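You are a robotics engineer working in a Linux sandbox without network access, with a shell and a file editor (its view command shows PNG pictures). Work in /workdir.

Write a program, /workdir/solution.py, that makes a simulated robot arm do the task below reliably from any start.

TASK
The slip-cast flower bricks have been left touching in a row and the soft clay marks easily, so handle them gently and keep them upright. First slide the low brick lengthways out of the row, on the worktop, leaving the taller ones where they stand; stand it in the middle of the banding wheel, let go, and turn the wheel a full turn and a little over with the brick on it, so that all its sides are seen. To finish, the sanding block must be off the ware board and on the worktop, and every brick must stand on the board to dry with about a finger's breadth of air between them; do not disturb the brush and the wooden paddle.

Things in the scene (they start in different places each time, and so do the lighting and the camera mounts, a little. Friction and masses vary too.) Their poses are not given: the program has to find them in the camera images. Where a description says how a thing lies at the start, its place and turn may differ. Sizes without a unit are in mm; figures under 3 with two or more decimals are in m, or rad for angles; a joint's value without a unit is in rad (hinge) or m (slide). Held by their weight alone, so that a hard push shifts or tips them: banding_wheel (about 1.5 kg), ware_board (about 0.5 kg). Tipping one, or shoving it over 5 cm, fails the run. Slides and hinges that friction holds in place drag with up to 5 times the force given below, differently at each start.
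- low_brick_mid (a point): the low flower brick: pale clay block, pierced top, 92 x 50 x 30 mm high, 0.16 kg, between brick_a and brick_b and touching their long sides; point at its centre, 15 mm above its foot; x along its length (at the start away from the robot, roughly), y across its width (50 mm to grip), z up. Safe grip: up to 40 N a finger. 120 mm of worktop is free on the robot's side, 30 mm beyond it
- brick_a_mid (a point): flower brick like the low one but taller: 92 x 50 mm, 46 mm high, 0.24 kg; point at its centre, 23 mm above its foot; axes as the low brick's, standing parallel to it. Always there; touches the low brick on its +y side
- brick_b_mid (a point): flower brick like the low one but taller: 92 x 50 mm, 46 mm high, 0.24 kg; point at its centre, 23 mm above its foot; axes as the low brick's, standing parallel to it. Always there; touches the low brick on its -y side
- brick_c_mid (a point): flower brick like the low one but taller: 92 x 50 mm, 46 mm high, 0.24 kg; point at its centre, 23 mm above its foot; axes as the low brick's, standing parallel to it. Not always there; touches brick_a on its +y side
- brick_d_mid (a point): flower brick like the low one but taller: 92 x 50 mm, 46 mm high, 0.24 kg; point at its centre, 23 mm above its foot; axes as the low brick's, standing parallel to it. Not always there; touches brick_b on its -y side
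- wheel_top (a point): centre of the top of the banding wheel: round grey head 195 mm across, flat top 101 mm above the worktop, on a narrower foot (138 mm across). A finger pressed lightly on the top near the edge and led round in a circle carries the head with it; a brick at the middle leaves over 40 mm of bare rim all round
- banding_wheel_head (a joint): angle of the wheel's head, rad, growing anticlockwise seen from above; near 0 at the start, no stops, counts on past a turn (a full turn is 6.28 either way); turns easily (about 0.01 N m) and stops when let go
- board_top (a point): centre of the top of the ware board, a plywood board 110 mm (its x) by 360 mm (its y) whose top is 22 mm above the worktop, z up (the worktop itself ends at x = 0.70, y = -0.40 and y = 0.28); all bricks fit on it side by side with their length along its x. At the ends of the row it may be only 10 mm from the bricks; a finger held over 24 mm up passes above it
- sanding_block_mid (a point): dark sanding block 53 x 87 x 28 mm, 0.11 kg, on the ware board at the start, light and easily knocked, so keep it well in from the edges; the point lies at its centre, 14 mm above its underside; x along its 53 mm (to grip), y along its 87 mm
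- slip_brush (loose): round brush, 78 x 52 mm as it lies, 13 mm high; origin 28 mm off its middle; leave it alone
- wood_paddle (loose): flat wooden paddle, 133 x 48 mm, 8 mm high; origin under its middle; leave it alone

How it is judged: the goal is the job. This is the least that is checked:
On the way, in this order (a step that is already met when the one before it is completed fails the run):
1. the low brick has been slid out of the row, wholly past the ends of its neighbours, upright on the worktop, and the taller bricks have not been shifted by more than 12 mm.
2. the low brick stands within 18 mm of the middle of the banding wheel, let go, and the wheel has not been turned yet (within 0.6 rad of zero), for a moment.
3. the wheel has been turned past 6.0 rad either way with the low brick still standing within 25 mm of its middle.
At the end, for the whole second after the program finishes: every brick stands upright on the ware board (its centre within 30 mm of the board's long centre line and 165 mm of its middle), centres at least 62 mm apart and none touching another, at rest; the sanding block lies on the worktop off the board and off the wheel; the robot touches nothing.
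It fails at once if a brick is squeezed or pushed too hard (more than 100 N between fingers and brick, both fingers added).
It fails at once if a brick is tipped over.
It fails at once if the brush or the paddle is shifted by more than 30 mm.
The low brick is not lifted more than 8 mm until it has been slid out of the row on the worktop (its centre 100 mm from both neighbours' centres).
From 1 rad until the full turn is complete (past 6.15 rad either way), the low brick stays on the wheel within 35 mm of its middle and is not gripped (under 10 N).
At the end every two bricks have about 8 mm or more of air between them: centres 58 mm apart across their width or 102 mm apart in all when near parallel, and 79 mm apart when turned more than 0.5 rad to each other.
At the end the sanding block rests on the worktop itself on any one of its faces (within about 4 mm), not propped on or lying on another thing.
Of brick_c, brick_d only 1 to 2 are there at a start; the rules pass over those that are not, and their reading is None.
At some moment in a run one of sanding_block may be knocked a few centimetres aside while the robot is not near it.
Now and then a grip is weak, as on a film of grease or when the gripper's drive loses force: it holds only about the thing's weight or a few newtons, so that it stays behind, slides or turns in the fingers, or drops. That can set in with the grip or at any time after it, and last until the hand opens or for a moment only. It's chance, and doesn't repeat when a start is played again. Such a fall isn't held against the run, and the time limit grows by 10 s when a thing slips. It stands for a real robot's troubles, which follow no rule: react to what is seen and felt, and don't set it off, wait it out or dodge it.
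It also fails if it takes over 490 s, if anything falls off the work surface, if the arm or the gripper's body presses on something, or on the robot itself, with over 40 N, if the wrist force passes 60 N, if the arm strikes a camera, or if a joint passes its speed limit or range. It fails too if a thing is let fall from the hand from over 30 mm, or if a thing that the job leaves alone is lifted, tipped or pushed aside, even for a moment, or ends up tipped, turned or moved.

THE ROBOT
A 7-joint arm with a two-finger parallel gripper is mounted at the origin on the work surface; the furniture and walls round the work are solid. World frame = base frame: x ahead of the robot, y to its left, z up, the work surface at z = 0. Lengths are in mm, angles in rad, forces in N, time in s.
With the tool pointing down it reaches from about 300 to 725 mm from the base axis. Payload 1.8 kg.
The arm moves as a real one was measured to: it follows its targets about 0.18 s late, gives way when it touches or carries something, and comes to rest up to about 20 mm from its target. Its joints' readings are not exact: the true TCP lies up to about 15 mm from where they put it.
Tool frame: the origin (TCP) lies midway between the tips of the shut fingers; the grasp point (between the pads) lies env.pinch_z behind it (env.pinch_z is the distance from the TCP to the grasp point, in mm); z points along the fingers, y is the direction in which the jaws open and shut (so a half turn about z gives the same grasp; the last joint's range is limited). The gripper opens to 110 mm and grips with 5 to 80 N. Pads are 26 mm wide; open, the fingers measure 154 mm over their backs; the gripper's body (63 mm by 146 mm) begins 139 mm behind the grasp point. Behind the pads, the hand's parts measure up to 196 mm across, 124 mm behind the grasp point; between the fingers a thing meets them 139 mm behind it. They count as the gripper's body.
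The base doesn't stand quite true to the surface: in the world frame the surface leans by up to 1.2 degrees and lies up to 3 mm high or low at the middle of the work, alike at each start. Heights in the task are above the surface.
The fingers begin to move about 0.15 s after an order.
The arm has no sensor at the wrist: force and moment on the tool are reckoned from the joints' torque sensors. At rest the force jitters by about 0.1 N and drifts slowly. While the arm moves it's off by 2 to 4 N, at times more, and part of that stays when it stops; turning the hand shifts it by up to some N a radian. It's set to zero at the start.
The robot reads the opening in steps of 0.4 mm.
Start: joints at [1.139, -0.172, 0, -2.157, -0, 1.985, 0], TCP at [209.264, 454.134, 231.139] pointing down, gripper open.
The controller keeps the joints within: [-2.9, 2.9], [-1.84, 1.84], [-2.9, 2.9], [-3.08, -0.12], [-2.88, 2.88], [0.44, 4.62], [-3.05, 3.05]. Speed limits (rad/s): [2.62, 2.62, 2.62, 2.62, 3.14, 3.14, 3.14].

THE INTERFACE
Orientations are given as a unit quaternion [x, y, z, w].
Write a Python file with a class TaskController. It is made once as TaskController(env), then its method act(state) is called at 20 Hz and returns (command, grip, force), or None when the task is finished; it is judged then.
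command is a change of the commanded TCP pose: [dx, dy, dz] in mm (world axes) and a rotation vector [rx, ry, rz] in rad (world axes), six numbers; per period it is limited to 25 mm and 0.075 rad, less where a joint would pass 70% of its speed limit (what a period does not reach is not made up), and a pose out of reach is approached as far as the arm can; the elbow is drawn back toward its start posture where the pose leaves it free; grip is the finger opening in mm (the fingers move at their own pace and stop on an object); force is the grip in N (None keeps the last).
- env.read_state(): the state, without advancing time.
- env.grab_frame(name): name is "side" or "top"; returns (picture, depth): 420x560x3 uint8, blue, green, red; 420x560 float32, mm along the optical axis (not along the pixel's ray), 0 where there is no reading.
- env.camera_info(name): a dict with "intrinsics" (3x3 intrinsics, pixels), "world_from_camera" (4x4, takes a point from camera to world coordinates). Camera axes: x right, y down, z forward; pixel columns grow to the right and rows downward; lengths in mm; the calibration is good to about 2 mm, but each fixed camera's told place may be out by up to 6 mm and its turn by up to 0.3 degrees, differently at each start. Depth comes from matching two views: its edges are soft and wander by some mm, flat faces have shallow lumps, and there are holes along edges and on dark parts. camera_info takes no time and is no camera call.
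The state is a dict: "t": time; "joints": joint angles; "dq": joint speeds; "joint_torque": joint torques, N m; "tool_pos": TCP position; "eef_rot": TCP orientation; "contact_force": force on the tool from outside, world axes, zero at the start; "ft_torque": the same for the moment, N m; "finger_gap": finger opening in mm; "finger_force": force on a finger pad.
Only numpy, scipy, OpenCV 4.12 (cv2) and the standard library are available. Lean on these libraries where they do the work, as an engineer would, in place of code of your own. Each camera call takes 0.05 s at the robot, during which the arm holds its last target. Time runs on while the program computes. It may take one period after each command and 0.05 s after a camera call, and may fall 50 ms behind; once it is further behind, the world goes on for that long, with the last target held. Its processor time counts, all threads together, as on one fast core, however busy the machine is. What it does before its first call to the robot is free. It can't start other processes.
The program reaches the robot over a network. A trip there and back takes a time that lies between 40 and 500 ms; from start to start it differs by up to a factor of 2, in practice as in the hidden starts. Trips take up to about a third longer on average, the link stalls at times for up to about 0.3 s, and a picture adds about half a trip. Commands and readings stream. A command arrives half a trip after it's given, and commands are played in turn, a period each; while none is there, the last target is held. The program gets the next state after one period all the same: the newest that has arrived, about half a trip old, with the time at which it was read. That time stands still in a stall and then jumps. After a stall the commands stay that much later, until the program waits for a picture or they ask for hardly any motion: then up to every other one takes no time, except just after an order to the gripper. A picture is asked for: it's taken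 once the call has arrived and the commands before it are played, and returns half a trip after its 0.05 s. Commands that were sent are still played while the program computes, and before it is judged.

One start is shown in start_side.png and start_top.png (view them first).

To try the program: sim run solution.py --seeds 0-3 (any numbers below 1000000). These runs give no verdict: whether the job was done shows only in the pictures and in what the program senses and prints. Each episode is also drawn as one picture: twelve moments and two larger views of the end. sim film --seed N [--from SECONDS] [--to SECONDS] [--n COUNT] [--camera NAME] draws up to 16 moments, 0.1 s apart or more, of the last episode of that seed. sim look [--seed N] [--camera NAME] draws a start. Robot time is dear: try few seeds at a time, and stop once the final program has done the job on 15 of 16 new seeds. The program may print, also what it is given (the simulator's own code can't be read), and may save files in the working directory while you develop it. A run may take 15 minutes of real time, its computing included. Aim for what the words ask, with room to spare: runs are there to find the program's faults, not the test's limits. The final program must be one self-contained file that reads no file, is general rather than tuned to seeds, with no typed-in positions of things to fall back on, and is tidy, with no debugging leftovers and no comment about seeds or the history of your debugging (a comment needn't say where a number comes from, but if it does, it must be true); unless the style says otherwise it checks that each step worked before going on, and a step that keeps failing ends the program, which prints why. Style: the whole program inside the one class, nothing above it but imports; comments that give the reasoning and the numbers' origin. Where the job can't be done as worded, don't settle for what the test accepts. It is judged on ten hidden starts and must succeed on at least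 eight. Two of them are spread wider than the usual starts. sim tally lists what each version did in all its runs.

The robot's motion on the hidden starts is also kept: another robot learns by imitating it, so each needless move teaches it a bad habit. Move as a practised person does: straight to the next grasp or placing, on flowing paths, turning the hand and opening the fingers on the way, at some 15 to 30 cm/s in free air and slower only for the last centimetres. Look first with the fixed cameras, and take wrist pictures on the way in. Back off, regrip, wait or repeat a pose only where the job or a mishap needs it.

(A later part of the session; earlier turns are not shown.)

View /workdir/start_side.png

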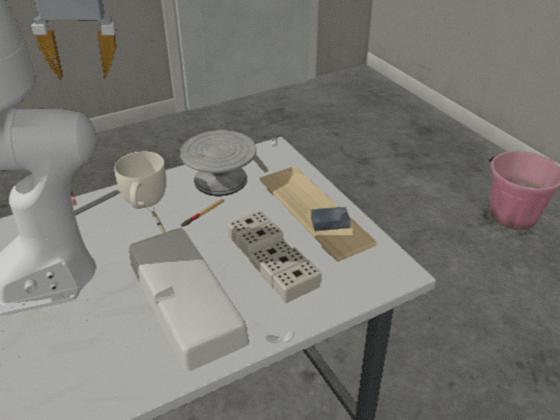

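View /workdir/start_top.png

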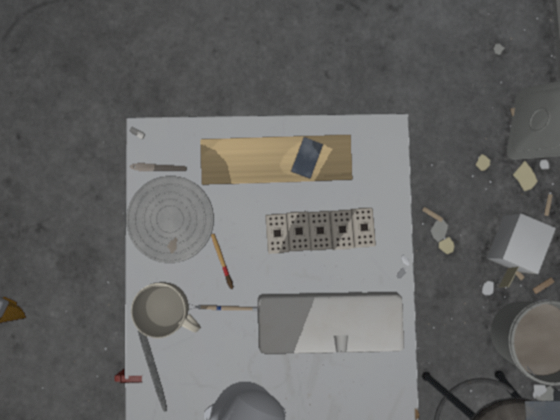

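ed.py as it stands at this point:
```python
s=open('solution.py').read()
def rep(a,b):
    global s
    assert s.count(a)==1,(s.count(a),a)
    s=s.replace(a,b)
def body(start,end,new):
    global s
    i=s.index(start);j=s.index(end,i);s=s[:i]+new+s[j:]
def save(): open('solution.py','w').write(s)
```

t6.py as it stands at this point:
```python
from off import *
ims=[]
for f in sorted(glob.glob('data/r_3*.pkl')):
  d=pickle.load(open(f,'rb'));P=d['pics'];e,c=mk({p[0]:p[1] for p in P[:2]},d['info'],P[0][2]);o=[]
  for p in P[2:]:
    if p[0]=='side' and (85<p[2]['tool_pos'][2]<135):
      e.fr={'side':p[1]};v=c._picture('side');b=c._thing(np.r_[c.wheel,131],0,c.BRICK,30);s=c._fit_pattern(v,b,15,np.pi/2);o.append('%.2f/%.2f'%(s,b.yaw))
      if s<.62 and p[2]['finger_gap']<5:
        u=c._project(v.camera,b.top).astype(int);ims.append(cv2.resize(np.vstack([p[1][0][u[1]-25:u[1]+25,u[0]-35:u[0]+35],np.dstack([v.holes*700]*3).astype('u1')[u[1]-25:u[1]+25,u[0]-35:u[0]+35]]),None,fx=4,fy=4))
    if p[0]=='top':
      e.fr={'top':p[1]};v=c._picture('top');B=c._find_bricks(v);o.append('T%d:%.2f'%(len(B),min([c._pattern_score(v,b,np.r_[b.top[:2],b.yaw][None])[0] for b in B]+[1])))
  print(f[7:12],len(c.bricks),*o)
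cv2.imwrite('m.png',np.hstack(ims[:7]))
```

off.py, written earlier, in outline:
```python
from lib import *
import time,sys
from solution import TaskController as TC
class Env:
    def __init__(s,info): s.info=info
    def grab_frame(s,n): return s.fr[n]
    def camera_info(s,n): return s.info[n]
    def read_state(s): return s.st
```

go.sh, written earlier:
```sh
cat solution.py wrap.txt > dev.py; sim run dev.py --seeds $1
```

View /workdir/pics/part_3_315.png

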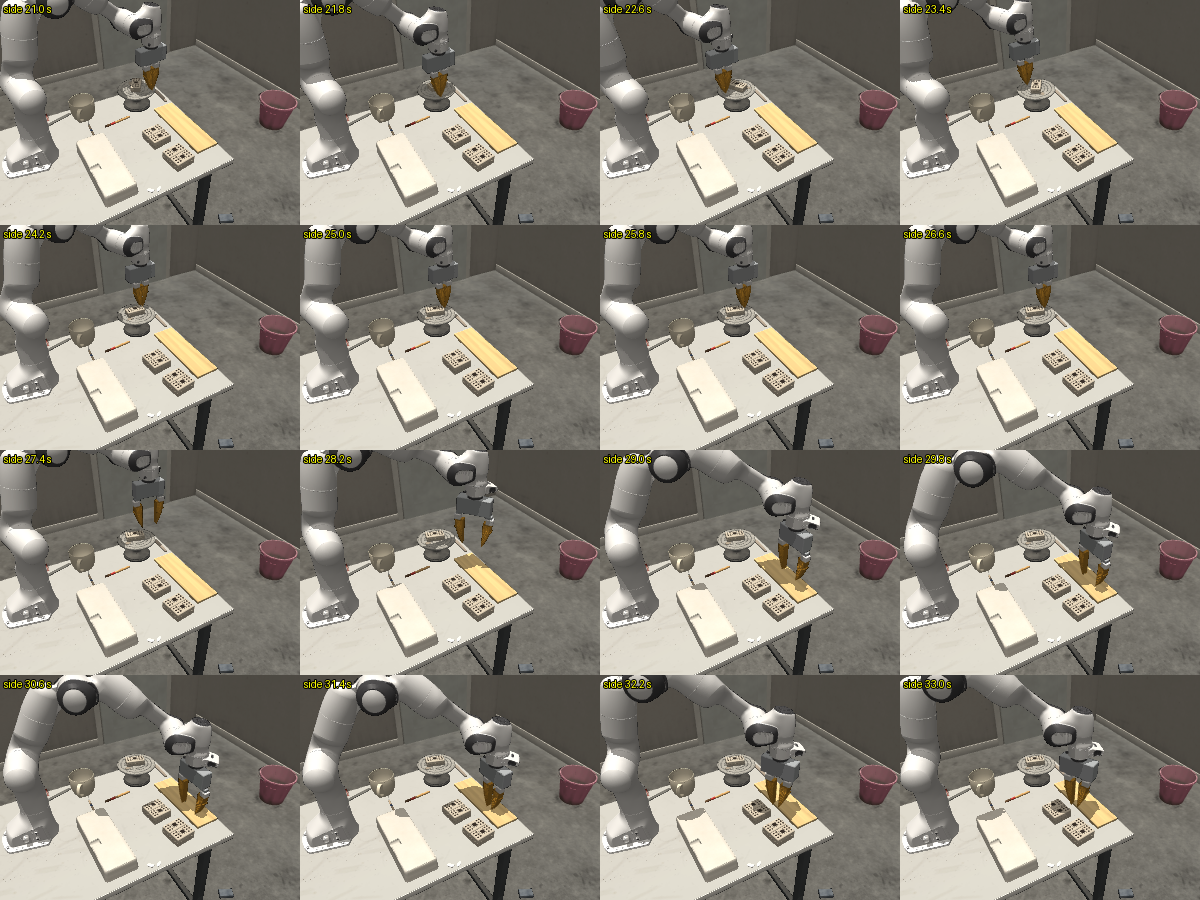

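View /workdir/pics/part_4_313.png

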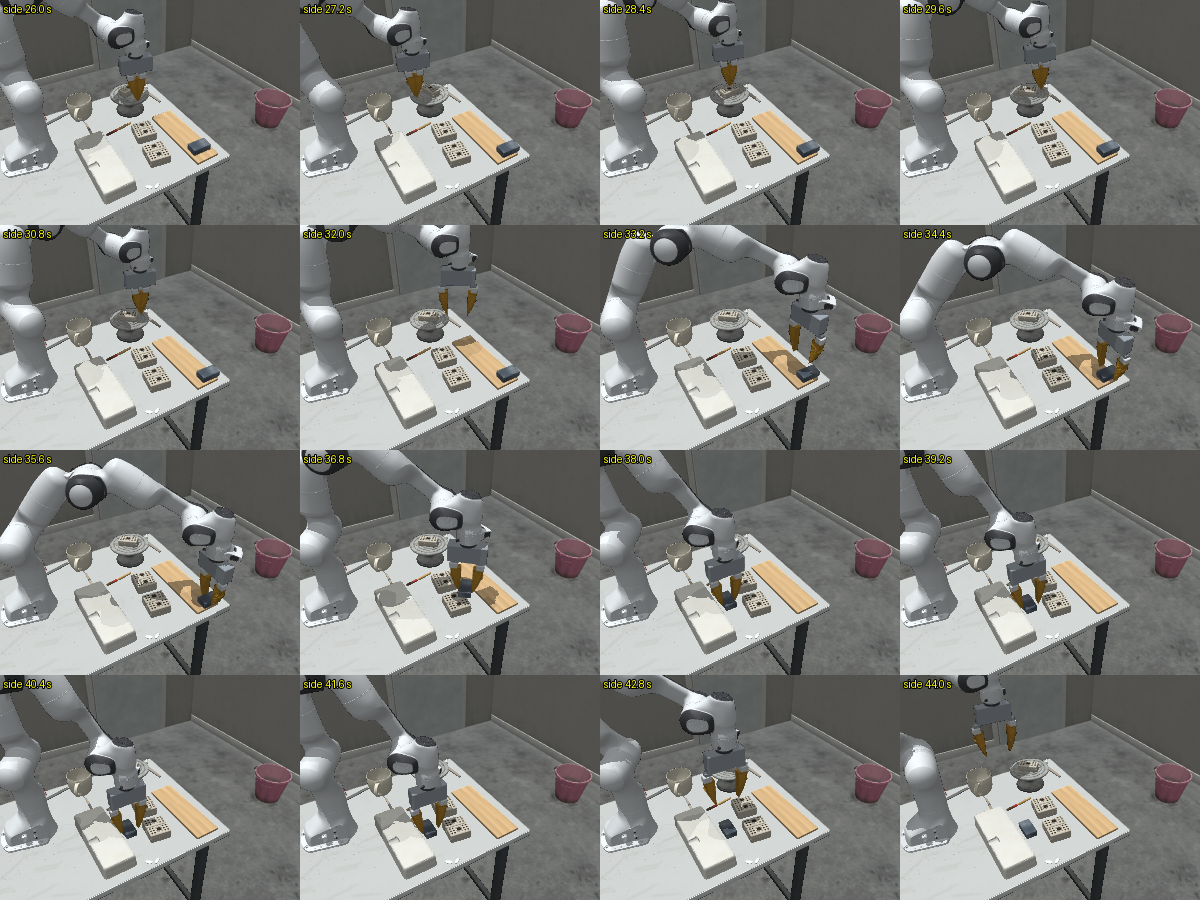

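```bash
cd /workdir; sim film --seed 315 --from 2 --to 21 --n 16; python3 - <<'E'
from ed import *
body("        # On a log scale a shadow","        return SimpleNamespace(camera=camera",'''        # On a log scale a shadow is only a step or a strip. Holes are the dark spots that
        # closing fills in every direction (11 pixels span a brick's square one); the cap keeps
        # the darkest from outweighing the rest.
        tone = np.log(colour.mean(axis=2) + 10)
        lines = np.ones((1, 11)), np.ones((11, 1)), np.eye(11), np.eye(11)[::-1]
        filled = np.min([cv2.morphologyEx(tone, cv2.MORPH_CLOSE, line.astype(np.uint8)) for line in lines], axis=0)
        holes = np.minimum(filled - tone, 0.35)
''')
save()
E
python3 t6.py; python3 - <<'E'
from off import *
d=pickle.load(open('data/q311.pkl','rb'))
for k in range(3):
    e,c=mk({n:d[n][k] for n in('top','side')},{n:d[n+'_info'] for n in('top','side')},d['st']);v=c._picture('top');w=c._picture('side');print([(round(b.seen_height),[round(float(c._pattern_score(u,b,np.r_[b.top[:2],b.yaw][None])[0]),2) for u in (v,w)]) for b in c.bricks])
E
```

View /workdir/pics/part_5_315.png

```text
picture: /workdir/pics/part_5_315.png
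35021 5 0.30/-0.24 0.78/-0.23 0.71/-0.90 T4:0.86 T5:0.88 T5:0.90
35233 4 0.29/0.15 0.59/-0.12 0.64/-0.95 T3:0.90 T4:0.79 T4:0.91
35732 5 0.31/0.22 0.64/-0.27 0.84/-0.74 T4:0.90 T5:0.91 T5:0.90
35869 5
35930 5 0.30/1.25 0.69/-0.07 0.72/-0.75 0.64/1.41 0.64/-0.37 0.70/1.17
35966 5 0.26/0.01 0.60/-0.12 0.56/-0.47 T4:0.91 T3:0.86 T8:0.66
36014 4 0.23/-0.82 0.72/-0.16 0.77/-0.86 T3:0.91 T4:0.87 T4:0.90
36111 4 0.28/0.97 0.59/0.12 0.65/-0.39 T4:0.89 T4:0.92 T4:0.92 T4:0.92 T4:0.91
36358 5 0.34/1.30 0.71/-0.02 0.67/-0.62 T4:0.90 T5:0.89 T7:0.67
36420 4 0.22/0.60 0.60/-0.10 0.70/-0.78 T3:0.89 T4:0.88 T4:0.91
36742 4 0.33/1.28 0.71/-0.12 0.75/-0.54 T3:0.91 T4:0.91 T4:0.92
36928 5 0.30/-0.10 0.80/0.06 0.62/-0.55 T4:0.92 T5:0.92 T7:0.67 T8:0.67 T8:0.64
36950 4 0.27/0.89 0.79/-0.06 0.87/-0.97 T3:0.91 T4:0.65 0.76/-0.97 T4:0.89
37027 4 0.28/1.45 0.71/-0.02 0.83/-0.72 T3:0.90 T4:0.87 T4:0.91
37044 4 0.26/-0.44 0.70/-0.27 0.62/-0.91 T3:0.91 T4:0.86 T4:0.91 T4:0.91 T4:0.91 T4:0.91 T4:0.91 T4:0.92
37220 4 0.32/-0.45 0.67/0.07 0.70/-0.06 T4:0.89 T4:0.89 T5:0.66
38354 4 0.37/-0.24 0.72/0.03 0.68/-0.51 T3:0.93 T4:0.93 T4:0.89
38368 4 0.30/0.82 0.32/0.42 T4:0.92 0.25/-0.33 T4:0.92 0.34/0.59 T4:0.91 0.72/-0.06 0.77/0.16 0.76/-0.68 T3:0.92 T4:0.86 T4:0.91 T5:0.70
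38379 5 0.28/0.57 0.60/0.01 0.60/-0.69 T5:0.77 T3:0.89 T6:0.62
38462 5 0.34/0.34 0.68/-0.08 0.82/-0.59 T4:0.89 T5:0.89 T5:0.89
38492 5 0.42/1.03 0.70/-0.11 0.78/-0.40 T4:0.89 T5:0.86 0.75/-0.41 T6:0.64
38580 4 0.35/1.32 0.72/-0.21 0.78/-0.87 T3:0.92 T4:0.92 0.76/-0.89 T4:0.92
38958 5 0.34/1.37 0.66/-0.09 0.75/-0.80 T4:0.91 T5:0.85 T5:0.90 T5:0.90 T5:0.90
[(31, [0.94, 0.8]), (46, [0.94, 0.9]), (47, [0.94, 0.9]), (48, [0.91, 0.91]), (49, [0.92, 0.91])]
[(31, [0.94, 0.79]), (47, [0.94, 0.91]), (48, [0.94, 0.9]), (48, [0.92, 0.91]), (49, [0.91, 0.9])]
[(29, [0.94, 0.8]), (44, [0.94, 0.9]), (44, [0.94, 0.9]), (47, [0.92, 0.91]), (47, [0.91, 0.91])]
```

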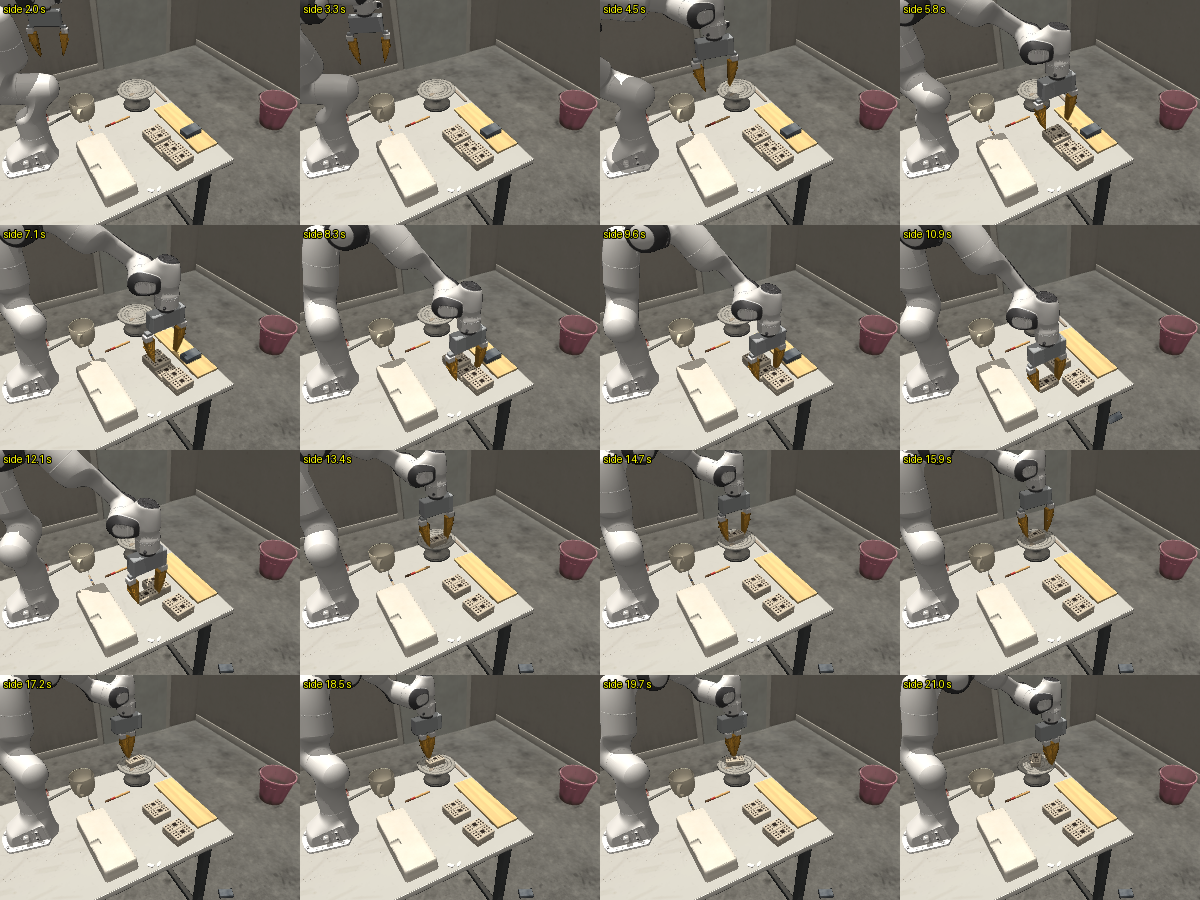

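```bash
cd /workdir && cat -n solution.py | sed -n 1,560p
```

```bash
cd /workdir && cat -n solution.py | sed -n 560,1100p
```

```bash
cd /workdir && cat t6.py off.py ed.py go.sh; ls data | head -80
```

```text
     1	import contextlib
     2	import copy
     3	import itertools
     4	from types import SimpleNamespace
     5	
     6	import cv2
     7	import numpy as np
     8	from scipy.spatial.transform import Rotation
     9	
    10	
    11	class TaskController:
    12	    """Slides the low brick out, shows it on the wheel, then sets all bricks out to dry.
    13	
    14	    Planning is done in the "bench" frame: the top camera's world frame, levelled so that
    15	    the worktop is z = 0. The side camera is tied to it by the bricks that both cameras
    16	    see, and the arm by the fingers that the side camera sees. The job is one generator
    17	    that yields a command each period; a Mishap breaks off a step, which is then taken up
    18	    again from a fresh picture. Units are mm, rad, N and s.
    19	    """
    20	
    21	    class Mishap(Exception):
    22	        """A step went wrong but can be tried again."""
    23	
    24	    class Failure(Exception):
    25	        """The job cannot go on."""
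    26	
    27	    DT = 0.05
    28	
    29	    # Sizes from the task description.
    30	    BRICK, LOW, TALL = (92.0, 50.0), 30.0, 46.0
    31	    BLOCK, BLOCK_HEIGHT = (87.0, 53.0), 28.0
    32	    BOARD, BOARD_TOP = (110.0, 360.0), 22.0
    33	    WHEEL_RADIUS, WHEEL_TOP = 97.5, 101.0
    34	    TOOL_HEIGHT = 13.0
    35	    FAR_EDGE, RIGHT_EDGE, LEFT_EDGE = 700.0, -400.0, 280.0
    36	    FULL_OPEN, PAD_WIDTH, BODY_THICKNESS = 110.0, 26.0, 63.0
    37	
    38	    # A finger's outline, fitted to side pictures: height above the tip, half width, thickness.
    39	    FINGER = np.array([[0, 8.9, 2.5], [50, 10.1, 26.0], [75, 10.7, 30.0], [90, 11.0, 30.0]])
    40	
    41	    # The arm's links (modified Denavit-Hartenberg a, d, alpha of a Franka, which give back
    42	    # the reported TCP) and a spring-and-friction model of its tracking error. The springs
    43	    # are assumed; the friction and bias torques (N m) and the inertia are rounded from fits
    44	    # to logged moves (the two upright joints showed no friction).
    45	    LINKS = [(0, 333, 0), (0, 0, -np.pi / 2), (0, 316, np.pi / 2), (82.5, 0, np.pi / 2),
    46	             (-82.5, 384, -np.pi / 2), (0, 0, np.pi / 2), (88, 0, np.pi / 2)]
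    47	    TOOL_LENGTH = 348.3
    48	    TOOL_SPRING = np.diag([400.0, 400, 400, 15, 15, 15])
    49	    JOINT_SPRING = np.diag([40.0, 30, 50, 25, 35, 25, 10])
    50	    FRICTION = np.array([0.0, 1.0, 0.0, 1.0, 1.0, 0.6, 0.4])
    51	    BIAS = np.array([-0.2, -1.15, -0.6, 1.55, -0.45, 0.5, 0.0])
    52	    INERTIA = np.array([0.005, 0.008, 0.011])       # s^2: overshoot per acceleration along x, y, z
    53	
    54	    GRIP_FORCE = 22.0       # about half of what the clay safely takes
    55	    FAST, CLIMB = 260.0, 180.0      # across and up or down in free air: about 30 cm/s together
    56	    SLOW, TOUCH = 55.0, 25.0        # for the last centimetres, and for meeting a surface
    57	    SWIVEL = 1.1            # rad/s, below the 1.5 that the commands allow
    58	    JOINT_SPEED = 1.4       # the controller drops what exceeds 1.8 rad/s
    59	    PITCH = 71.0            # 21 mm of air between bricks; five of them span 334 of the board's 360
    60	    CRANK = 72.0            # about midway between a brick's corner (52) and the wheel's rim (97.5)
    61	    PRESS = 8.0             # mm into the wheel's top: some 5 N, well short of tipping it
    62	    TURN = 2 * np.pi + 0.45         # a full turn and a little over
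    63	    CREEP = 1.12            # the fingertips twist on the wheel, which was measured to lag 7 to 14 %
    64	
    65	    # The height map covers the reachable worktop in square cells.
    66	    MAP_ORIGIN, MAP_SHAPE, CELL = np.array([100.0, -460.0]), (330, 480), 2.0
    67	
    68	    def __init__(self, env):
    69	        self.env = env
    70	        self.job = self._job()
    71	        self.grip = self.FULL_OPEN
    72	        self.held = None
    73	        self.on_rim = False
    74	        self.turned = 0.0
    75	        self.sightings = []     # (place, true minus reported TCP) from pictures of the hand
    76	        self.history = []       # (planned TCP, feedback trim) of every period, in the robot's frame
    77	
    78	        # A brick's pierced top as measured in top pictures: a 17 mm square in the middle
    79	        # and two rows of three holes at each end, blurred about as the cameras blur it.
    80	        # The square counts for less than the holes, as it says nothing of the brick's turn.
    81	        x, y = np.meshgrid(np.arange(-42.5, 43, 2.5), np.arange(-20, 21, 2.5), indexing="ij")
    82	        dark = 0.6 * np.clip((10.5 - np.maximum(abs(x), abs(y))) / 4, 0, 1)
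    83	        for hx, hy in itertools.product((-35, -22, 22, 35), (-13, 0, 13)):
    84	            dark += np.exp(-((x - hx) ** 2 + (y - hy) ** 2) / (2 * 2.8 ** 2))
    85	        pattern = (dark - dark.mean()).ravel()
    86	        self.pattern = (pattern / np.linalg.norm(pattern)).astype(np.float32)
    87	        self.pattern_xy = np.c_[x.ravel(), y.ravel()].astype(np.float32)
    88	
    89	    def act(self, state):
    90	        self.state = state
    91	        try:
    92	            return next(self.job, None)
    93	        except self.Failure as why:
    94	            print(f"Stopped at {self.state['t']:.0f} s: {why}")
    95	            return None
    96	
    97	    # ------------------------------------------------------------------ the job
    98	
    99	    def _job(self):
   100	        self._insist(self._first_look)
   101	        self._start_arm()
   102	        for step, tries in ((self._low_brick_to_wheel, 5), (self._turn_wheel, 3),
   103	                            (self._clear_board, 5), (self._set_out_bricks, 8)):
   104	            for tries_left in reversed(range(tries)):
   105	                try:
   106	                    yield from step()
   107	                    break
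   108	                except self.Mishap as why:
   109	                    print(f"{self.state['t']:.0f} s: {why}")
   110	                    yield from self._recover()
   111	                    if not tries_left:
   112	                        raise self.Failure(f"the step failed {tries} times, at last because {why}")
   113	        print(f"Done at {self.state['t']:.0f} s: wheel turned {self.turned:.2f} rad, "
   114	              f"{len(self.bricks)} bricks on the board")
   115	
   116	    def _low_brick_to_wheel(self):
   117	        low = self._low_brick()
   118	        if not self.sightings:
   119	            # One picture of the hand on the way in tells where the fingers truly are.
   120	            way = self._unit(self.pos[:2] - low.top[:2])
   121	            yield from self._travel(low.top + np.r_[45 * way, 95], self._jaw_angle(low.yaw))
   122	            yield from self._wait(0.2)
   123	            if not self._sight_hand(self._picture("side")):
   124	                raise self.Mishap("the fingers are not seen in the side picture")
   125	        if np.linalg.norm(low.top - np.r_[self.wheel, self.WHEEL_TOP + self.LOW]) < 10:
   126	            return      # after a mishap it has been seen standing there already
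   127	        yield from self._slide_out(low) if self._in_row(low) else self._pick(low)
   128	        yield from self._place(np.r_[self.wheel, self.WHEEL_TOP], low.yaw)
   129	        yield from self._touch_rim(low)
   130	        off_centre = self._see_brick_on_wheel(low)
   131	        if off_centre > 14:     # 18 is allowed, and this view is good to some 4 mm
   132	            raise self.Mishap(f"the low brick is {off_centre:.0f} mm off the wheel's middle")
   133	
   134	    def _slide_out(self, low):
   135	        """Slide the low brick clear of its neighbours; ends with the brick in the hand."""
   136	        length = self.BRICK[0]
   137	        way = -self._dir(self.row.yaw)      # toward the robot, unless only the other way has room
   138	        if self._room(way) < min(length + 2, self._room(-way)):
   139	            way = -way
   140	        room = self._room(way)
   141	        if room < length:
   142	            raise self.Failure("there is no room to slide the low brick out")
   143	        # Drawn by its ends, the brick needs room for the leading finger too, which is 26 mm
   144	        # thick at the height of the things about. The trailing finger pushes, so a weak grip
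   145	        # cannot leave the brick behind.
   146	        if room - 28 >= length + 7:
   147	            yield from self._pick(low, across=False)
   148	            left = min(length + 12, room - 28) - (low.top - self.row.top)[:2] @ way
   149	            if not (yield from self._slide(low, way, left, lean=5.0)):
   150	                raise self.Mishap("the low brick would not slide far enough")
   151	            return
   152	        # Short of room, push it out from behind with shut fingers, then take it by its sides.
   153	        # Their sloping backs meet its top edge 11 mm from the TCP; they come down 9 mm off that.
   154	        behind = np.r_[low.top[:2] - (length / 2 + 11 + 9) * way, 10.0]
   155	        yield from self._travel(behind, self._jaw_angle(self.row.yaw), grip=0.0, ease=55.0, gate=self.TALL)
   156	        left = np.clip(room, length + 5, length + 12) - (low.top - self.row.top)[:2] @ way
   157	        yield from self._slide(low, way, left, slack=9.0)
   158	        self.trim[:] = 0
   159	        yield from self._line(self.pos + np.r_[-6 * way, 12], self.CLIMB)       # ease off the clay
   160	        if not self._find_again(self._picture("side"), low) or self._in_row(low):
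   161	            raise self.Mishap("the low brick has not come all the way out")
   162	        yield from self._pick(low, across=True)
   163	
   164	    def _slide(self, brick, way, distance, lean=0.0, slack=0.0):
   165	        """Move a brick along the worktop; tells whether it got there.
   166	
   167	        The hand aims `lean` mm low, to keep a held brick down, and has `slack` mm to go
   168	        before it meets a loose one.
   169	        """
   170	        begin, home = self.pos, brick.top[:2] - slack * way
   171	        start = self._tcp() if self.held else begin
   172	        run = self._profile([(distance + slack, 85.0)])
   173	        self.trim[:] = 0        # what stuck joints had soaked up would shove the neighbours
   174	        for n in range(len(run) + self.lag + 10):
   175	            yield from self._step(begin + np.r_[run[min(n, len(run) - 1)] * way, -min(lean, 0.7 * n)], servo=True)
   176	            gone = (self._tcp() - start)[:2] @ way
   177	            brick.top[:2] = home + max(gone, slack) * way
   178	            if n >= len(run) and gone > run[-1] - 3.5:
   179	                return True
   180	        return False
   181	
   182	    def _touch_rim(self, low):
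   183	        """Put the shut fingertips on the wheel, off the brick's long side.
   184	
   185	        The fingers go round with the brick, so they keep that wide berth all the way. The
   186	        side away from the side camera leaves the brick in view.
   187	        """
   188	        side = self._dir(low.yaw + np.pi / 2)
   189	        side *= np.sign(side @ (self.wheel - self.cameras["side"].pose[:2, 3]))
   190	        spot = np.r_[self.wheel + self.CRANK * side, self.WHEEL_TOP - self.PRESS]
   191	        yield from self._travel(spot, self._jaw_angle(low.yaw), grip=0.0, ease=30.0, touch=self.PRESS + 6)
   192	        yield from self._wait(0.2)
   193	        self.on_rim = True
   194	
   195	    def _turn_wheel(self):
   196	        """Lead the wheel round clockwise, and read from the brick how far it went."""
   197	        low = self._low_brick()
   198	        for _ in range(4):
   199	            if not self.on_rim:
   200	                yield from self._touch_rim(low)
   201	            turn, yaw = self.TURN - self.turned, low.yaw
   202	            start = np.arctan2(*(self.pos[:2] - self.wheel)[::-1])
   203	            for s in self._profile([(turn * self.CREEP * self.CRANK, 110.0)]):
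   204	                # Keeping the target a set depth under the felt surface keeps the force even.
   205	                z = self.pos[2] + 0.06 * (self._tcp()[2] - self.PRESS - self.pos[2])
   206	                xy = self.wheel + self.CRANK * self._dir(start - s / self.CRANK)
   207	                self.trim *= 0.85
   208	                yield from self._step(np.r_[xy, max(z, self.WHEEL_TOP - 20)])
   209	            yield from self._wait(0.2)
   210	            off_centre = self._see_brick_on_wheel(low)
   211	            if off_centre > 25:
   212	                raise self.Failure(f"the low brick has moved {off_centre:.0f} mm off the wheel's middle")
   213	            # The brick looks the same after half a turn; the wheel can fall well behind but
   214	            # cannot run ahead of the fingers, which settles the ambiguity.
   215	            self.turned += turn - ((low.yaw - (yaw - turn) + 1.0) % np.pi - 1.0)
   216	            if self.turned > 2 * np.pi + 0.1:
   217	                self._feel_height()
   218	                self._check_from_above()        # the block may have been knocked meanwhile
   219	                return
   220	        raise self.Failure(f"the wheel slips under the finger and has turned only {self.turned:.1f} rad")
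   221	
   222	    def _clear_board(self):
   223	        if self._block_is_clear():
   224	            return
   225	        yield from self._move_block()
   226	        self._check_from_above()
   227	        if not self._block_is_clear():
   228	            raise self.Mishap("the sanding block is not lying clear on the worktop")
   229	
   230	    def _move_block(self):
   231	        xy, yaw = self._free_spot()
   232	        yield from self._pick(self.block)
   233	        yield from self._place(np.r_[xy, 0.0], yaw)
   234	
   235	    def _set_out_bricks(self):
   236	        """Set all bricks on the board, look the result over, and put right what is amiss."""
   237	        for _ in range(3):
   238	            if not self._block_is_clear():
   239	                yield from self._move_block()
   240	            for _ in self.bricks:
   241	                move = self._next_move()
   242	                if move is None:
   243	                    break
   244	                brick, slot = move
   245	                yield from self._pick(brick)
   246	                yield from self._place(np.r_[slot, self.BOARD_TOP], self.board.yaw)
   247	            # Over the wheel the arm is near at hand and out of the top camera's way.
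   248	            yield from self._travel(np.r_[self.wheel, self.WHEEL_TOP + 70], self.angle)
   249	            if not self._check_from_above():
   250	                raise self.Mishap("not everything is seen where it was put")
   251	            if self._next_move() is None and self._block_is_clear():
   252	                return
   253	        raise self.Failure("the bricks or the sanding block keep ending up out of place")
< truncated lines 254-326 >
...bench(xy)
   327	        for_fingers = distance_to((heights > 0) | beyond)
   328	        for brick in self.bricks:       # the fingers will later need the worktop at the bricks' ends
   329	            self._draw(heights, brick, brick.top[2], grow=np.array([20, 0]))
   330	        for_block = distance_to(heights > 0)
   331	        safety, radius = distance_to(beyond | (heights == self.TOOL_HEIGHT)), np.linalg.norm(xy, axis=-1)
   332	        merit = 0.5 * np.minimum(safety, 140) - 0.04 * np.linalg.norm(xy - self.block.top[:2], axis=-1)
   333	        # Nor should a knock wedge it against the board or the wheel, where it is hard to take again.
   334	        wedging = distance_to(np.isin(self.fixed, (self.BOARD_TOP, self.WHEEL_TOP)))
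   335	        merit += 0.6 * np.minimum(wedging, 120)
   336	        merit[(safety < 70) | (radius < 325) | (radius > 680)] = -np.inf
   337	        body, with_fingers = np.array(self.BLOCK), np.add(self.BLOCK, (0, 44))
   338	        choices = []
   339	        for yaw, order in ((0.0, [0, 1]), (np.pi / 2, [1, 0])):
   340	            spare = np.minimum(least_under(for_block, body[order]), least_under(for_fingers, with_fingers[order]) + 4)
   341	            score = np.where(spare > 5, merit + 1.5 * np.minimum(spare, 30), -np.inf)
   342	            choices.append((score.max(), xy[np.unravel_index(score.argmax(), score.shape)], yaw))
   343	        score, spot, yaw = max(choices, key=lambda choice: choice[0])
   344	        if np.isinf(score):
   345	            raise self.Failure("there is no free worktop for the sanding block")
   346	        return spot, yaw
   347	
   348	    def _next_move(self):
   349	        """The next (brick, place on the board), or None when all bricks stand well."""
   350	        count = len(self.bricks)
   351	        slots = [self.board.top[:2] + (k - (count - 1) / 2) * self.PITCH * self._dir(self.board.yaw + np.pi / 2)
   352	                 for k in range(count)]
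   353	        standing = {}
   354	        for brick in self.bricks:
   355	            errors = [self._local(self.board, brick.top[:2]) - self._local(self.board, s) for s in slots]
   356	            k = int(np.argmin([abs(e[1]) for e in errors]))
   357	            if (abs(errors[k][0]) < 20 and abs(errors[k][1]) < 12 and brick.normal[2] > 0.99
   358	                    and abs(self._half_turn(brick.yaw - self.board.yaw)) < 0.2):
   359	                standing[k] = (brick, abs(errors[k][1]))
   360	        for k in range(count - 1):
   361	            if k in standing and k + 1 in standing and self._air(standing[k][0], standing[k + 1][0]) < 13:
   362	                del standing[max((k, k + 1), key=lambda j: standing[j][1])]
   363	        waiting = [b for b in self.bricks if all(b is not s[0] for s in standing.values())]
   364	        if not waiting:
   365	            return None
   366	        # Strays on the board go first, as they block places; then the row from its right end,
   367	        # so that the hand works toward the wheel and the low brick comes last.
   368	        strays = [b for b in waiting if self._air(b, self.board) <= 0]
   369	        free = [slots[k] for k in range(count) if k not in standing]
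   370	        if strays:
   371	            brick = max(strays, key=lambda b: b.top[2] - b.height)
   372	            free.sort(key=lambda s: np.linalg.norm(s - brick.top[:2]))
   373	        else:
   374	            brick = min(waiting, key=lambda b: (b.top[2] > self.WHEEL_TOP, b.top[1]))
   375	        for slot in free:
   376	            there = self._thing(np.r_[slot, 0], self.board.yaw, self.BRICK, brick.height)
   377	            if all(self._air(there, b) > 5 for b in self.bricks if b is not brick):
   378	                return brick, slot
   379	        raise self.Failure("no place on the board is free for the next brick")
   380	
   381	    # ------------------------------------------------------------------ picking and placing
   382	
   383	    def _grasp_depth(self, thing, across):
   384	        """How far below the thing's top the fingertips can go, 6 mm clear of what is there."""
   385	        angle = thing.yaw + across * np.pi / 2
   386	        opening = self._opening(thing, across)
   387	        heights = self._height_map(thing)
   388	        lean = -thing.normal[:2] @ self._dir(angle) / thing.normal[2]
   389	        depth = min(30.0, thing.height - 6)
   390	        for sign in (-1, 1):
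   391	            out = sign * (opening / 2 + 5)
   392	            # A finger is a wedge (see FINGER): the higher above its tip, the wider a slot it needs.
   393	            for slot, above_tip in ((20, 0), (28, 20), (35, 37), (42, 55)):
   394	                middle = thing.top[:2] + (out + sign * (slot - 20) / 2) * self._dir(angle)
   395	                floor = self._highest(heights, middle, angle, (slot, self.PAD_WIDTH + 6)) - above_tip
   396	                depth = min(depth, thing.top[2] + lean * out - floor - 6)
   397	        return depth
   398	
   399	    def _opening(self, thing, across):
   400	        return min(self.FULL_OPEN, thing.size[across] + 36)
   401	
   402	    def _pick(self, thing, across=None):
   403	        """Grip a thing from above, `across` it or by its ends.
   404	
   405	        Left to choose, a brick is taken by its ends, which leaves its sides free for close
   406	        setting, and the block across, unless something is in the fingers' way.
   407	        """
   408	        if across is None:
   409	            across = thing is self.block
   410	            if self._grasp_depth(thing, across) < min(12, self._grasp_depth(thing, not across)):
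   411	                across = not across
   412	        depth = max(10.0, self._grasp_depth(thing, across))
   413	        angle = self._jaw_angle(thing.yaw + across * np.pi / 2)
   414	        goal = thing.top - depth * thing.normal
   415	        yield from self._travel(goal, angle, thing.normal, grip=self._opening(thing, across),
   416	                                ease=depth + 30, gate=thing.top[2] + 5)
   417	        for _ in range(self.lag + 20):
   418	            if self._tcp()[2] < max(goal[2] + 4, thing.top[2] - 10):     # both tips are past the top
   419	                break
   420	            yield from self._step(self.pos, servo=True)
   421	        else:
   422	            raise self.Mishap("a finger came down on something")
   423	        # Shut in steps, so that the pads meet the clay softly, and past the thing, to squeeze.
   424	        while self.grip > thing.size[across] - 4:
   425	            self.grip -= 6
   426	            yield from self._wait(self.DT)
   427	        self.grip = max(self.grip - 20, 0.0)
   428	        yield from self._wait(0.25)
   429	        # Shutting centres the thing between the jaws; along the pads it stays where it was.
   430	        tcp, pads = self._tcp(), self._dir(angle + np.pi / 2)
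   431	        aside = (thing.top[:2] - tcp[:2]) @ pads
   432	        thing.top[:2] = tcp[:2] + aside * pads
   433	        self.hold = SimpleNamespace(across=across, aside=aside,
   434	                                    hang=thing.height - (thing.top[2] - tcp[2]) / thing.normal[2],
   435	                                    since=len(self.history))
   436	        self.held = thing
   437	
   438	    def _place(self, foot, yaw):
   439	        """Set the held thing down with its foot at `foot`, and let go."""
   440	        thing, hold = self.held, self.hold
   441	        angle = self._jaw_angle(yaw + hold.across * np.pi / 2)
   442	        goal = foot + np.r_[-hold.aside * self._dir(angle + np.pi / 2), hold.hang]
   443	        # Aiming 5 mm low makes sure of contact; the soft arm turns that into about 3 N.
   444	        yield from self._travel(goal - [0, 0, 5], angle, ease=36.0, touch=14.0, gate=goal[2] + 4)
   445	        yield from self._wait(0.1)
   446	        for _ in range(self.lag):
   447	            if self._tcp()[2] < goal[2] + 10:
   448	                break
   449	            yield from self._step(self.pos)
   450	        # It may have slid down in the fingers and touch early, but by no more than they overlap it.
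   451	        if self.watchful and self._tcp()[2] > goal[2] + max(thing.height - hold.hang, 12):
   452	            raise self.Mishap("the thing in the hand came down on something")
   453	        thing.top, thing.yaw, thing.normal = foot + [0, 0, thing.height], yaw, np.array([0, 0, 1.0])
   454	        yield from self._let_go()
   455	
   456	    def _let_go(self):
   457	        width = self.held.size[self.hold.across]
   458	        self.grip = width + 18
   459	        self.held = None
   460	        yield from self._wait(0.2)
   461	
   462	    # ------------------------------------------------------------------ paths
   463	
   464	    def _profile(self, legs):
   465	        """Distance covered per period over (length, speed) legs, with soft ramps of half a second."""
   466	        ends = np.cumsum([0.0] + [length / speed for length, speed in legs])
   467	        lengths = np.cumsum([0.0] + [length for length, _ in legs])
   468	        steps = np.diff(np.interp(np.arange(0, ends[-1] + 2 * self.DT, self.DT), ends, lengths))
   469	        window = np.hanning(14)[1:-1]
   470	        return np.cumsum(np.convolve(steps, window / window.sum()))
   471	
   472	    def _travel(self, goal, angle, normal=(0.0, 0.0, 1.0), grip=None, ease=0.0, touch=0.0,
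   473	                gate=None, margin=12.0):
   474	        """Go to a pose in one arc: up, across and down overlap as far as the things below allow.
   475	
   476	        The last `ease` mm go slowly, and the last `touch` mm of those slower still. At height
   477	        `gate` the hand waits if it is off line. `grip` is ordered once the fingers are clear.
   478	        """
   479	        start, angle0, normal0 = self.pos, self.angle, self.normal
   480	        span = max(np.linalg.norm((goal - start)[:2]), abs(angle - angle0) * 70, 1.0)
   481	        duration = max(np.linalg.norm((goal - start)[:2]) / self.FAST, abs(angle - angle0) / self.SWIVEL, 0.1)
   482	
   483	        # The least height of the TCP at each share of the way.
   484	        heights = self._height_map(self.held)
   485	        if self.held is None:
   486	            size, hang = (max(self.grip, grip or 0.0) + 50, self.PAD_WIDTH + 20), 0.0
   487	        else:
   488	            size = np.array(self.held.size)[::-1 if self.hold.across else 1] + [30, 16]
   489	            hang = self.hold.hang + 4       # in case it has slid down a little
   490	        shares = np.linspace(0, 1, int(span / 8) + 2)
   491	        floor = hang + margin + np.array([
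   492	            self._highest(heights, (start + s * (goal - start))[:2], angle0 + s * (angle - angle0), size)
   493	            for s in shares])
   494	        summit = max(floor.max() + 18, start[2], goal[2] + ease)
   495	
   496	        ease = min(ease, summit - goal[2])
   497	        drop = summit - goal[2] - ease
   498	        rise = self._profile([(summit - start[2], self.CLIMB)])
   499	        cross = self._profile([(1.0, 1 / duration)])
   500	        fall = self._profile([(drop, np.clip(drop / duration, 110, self.CLIMB)),
   501	                              (ease - touch, self.SLOW), (touch, self.TOUCH)])
   502	        ticks = np.arange(len(rise) + len(cross) + len(fall) + 30)
   503	
   504	        def shifted(curve, delay):
   505	            return np.interp(ticks - delay, np.arange(len(curve)), curve, left=0.0)
   506	
   507	        def path(cross_at, fall_at):
   508	            return shifted(cross, cross_at), start[2] + shifted(rise, 0) - shifted(fall, fall_at)
   509	
   510	        def is_clear(share, z):
   511	            under_way = (share * span > 2) & ((1 - share) * span > 2)
   512	            return np.all(z[under_way] >= np.interp(share[under_way], shares, floor))
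   513	
   514	        cross_at = next(k for k in ticks if is_clear(*path(k, len(ticks))))
   515	        clear_at = int(np.argmax(start[2] + rise >= floor[0]))
   516	        earliest = max(0, cross_at + len(cross) - len(fall), len(rise) - 8 if rise[-1] > 1 else 0)
   517	        if ease:
   518	            # Be over the goal soon enough for the late readings to show it before the gate.
   519	            passing = np.argmax(summit - fall < (goal[2] + touch if gate is None else gate))
   520	            earliest = max(earliest, cross_at + len(cross) + min(self.lag, 16) - 7 - passing)
   521	        fall_at = next(k for k in ticks[earliest:] if is_clear(*path(cross_at, k)))
   522	        shares_run, heights_run = path(cross_at, fall_at)
   523	
   524	        # The path is played at a rate that eases off, so that holding back causes no jolt.
   525	        clock, rate, patience = 0.0, 1.0, 60
   526	        while clock < max(len(rise), cross_at + len(cross), fall_at + len(fall)) - 2:
   527	            clock += rate
   528	            share, z = np.interp(clock, ticks, shares_run), np.interp(clock, ticks, heights_run)
   529	            if grip is not None and clock >= clear_at + 2:
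   530	                self.grip = grip
   531	            self.angle = angle0 + share * (angle - angle0)
   532	            self.normal = self._unit(normal0 + share * (np.asarray(normal) - normal0))
   533	            yield from self._step(np.r_[(start + share * (goal - start))[:2], z], servo=True)
   534	            wanted = min(1.0, rate * self.JOINT_SPEED / (self.joint_speed + 1e-6))
   535	            if gate is not None and share > 0.99 and clock > fall_at and z < gate + 5:
   536	                if self._on_line() or not patience:
   537	                    gate = None
   538	                else:
   539	                    wanted, patience = 0.0, patience - 1
   540	            rate += 0.4 * (wanted - rate)
   541	
   542	    def _on_line(self):
   543	        """Is the hand near enough to its line? A finger has 9 mm to spare round a brick."""
   544	        # Count on half of the correction that is on its way; friction may swallow the rest.
   545	        error = self.error - 0.5 * (self.trim - self.history[-self.lag][1])
   546	        touching = self.error[2] < -8       # then waiting would not help
   547	        return np.linalg.norm(error[:2]) < (6 if self.held else 5) or touching
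   548	
   549	    def _line(self, goal, speed):
   550	        start, length = self.pos, max(np.linalg.norm(goal - self.pos), 1e-6)
   551	        for s in self._profile([(length, speed)]):
   552	            yield from self._step(start + s / length * (goal - start))
   553	
   554	    def _wait(self, seconds):
   555	        for _ in range(int(np.ceil(seconds / self.DT))):
   556	            yield from self._step(self.pos)
   557	
   558	    def _coast(self):
   559	        """Come softly to rest from whatever move was broken off, and let the readings catch up."""
   560	        velocity = self.history[-1][0] - self.history[-2][0]
```

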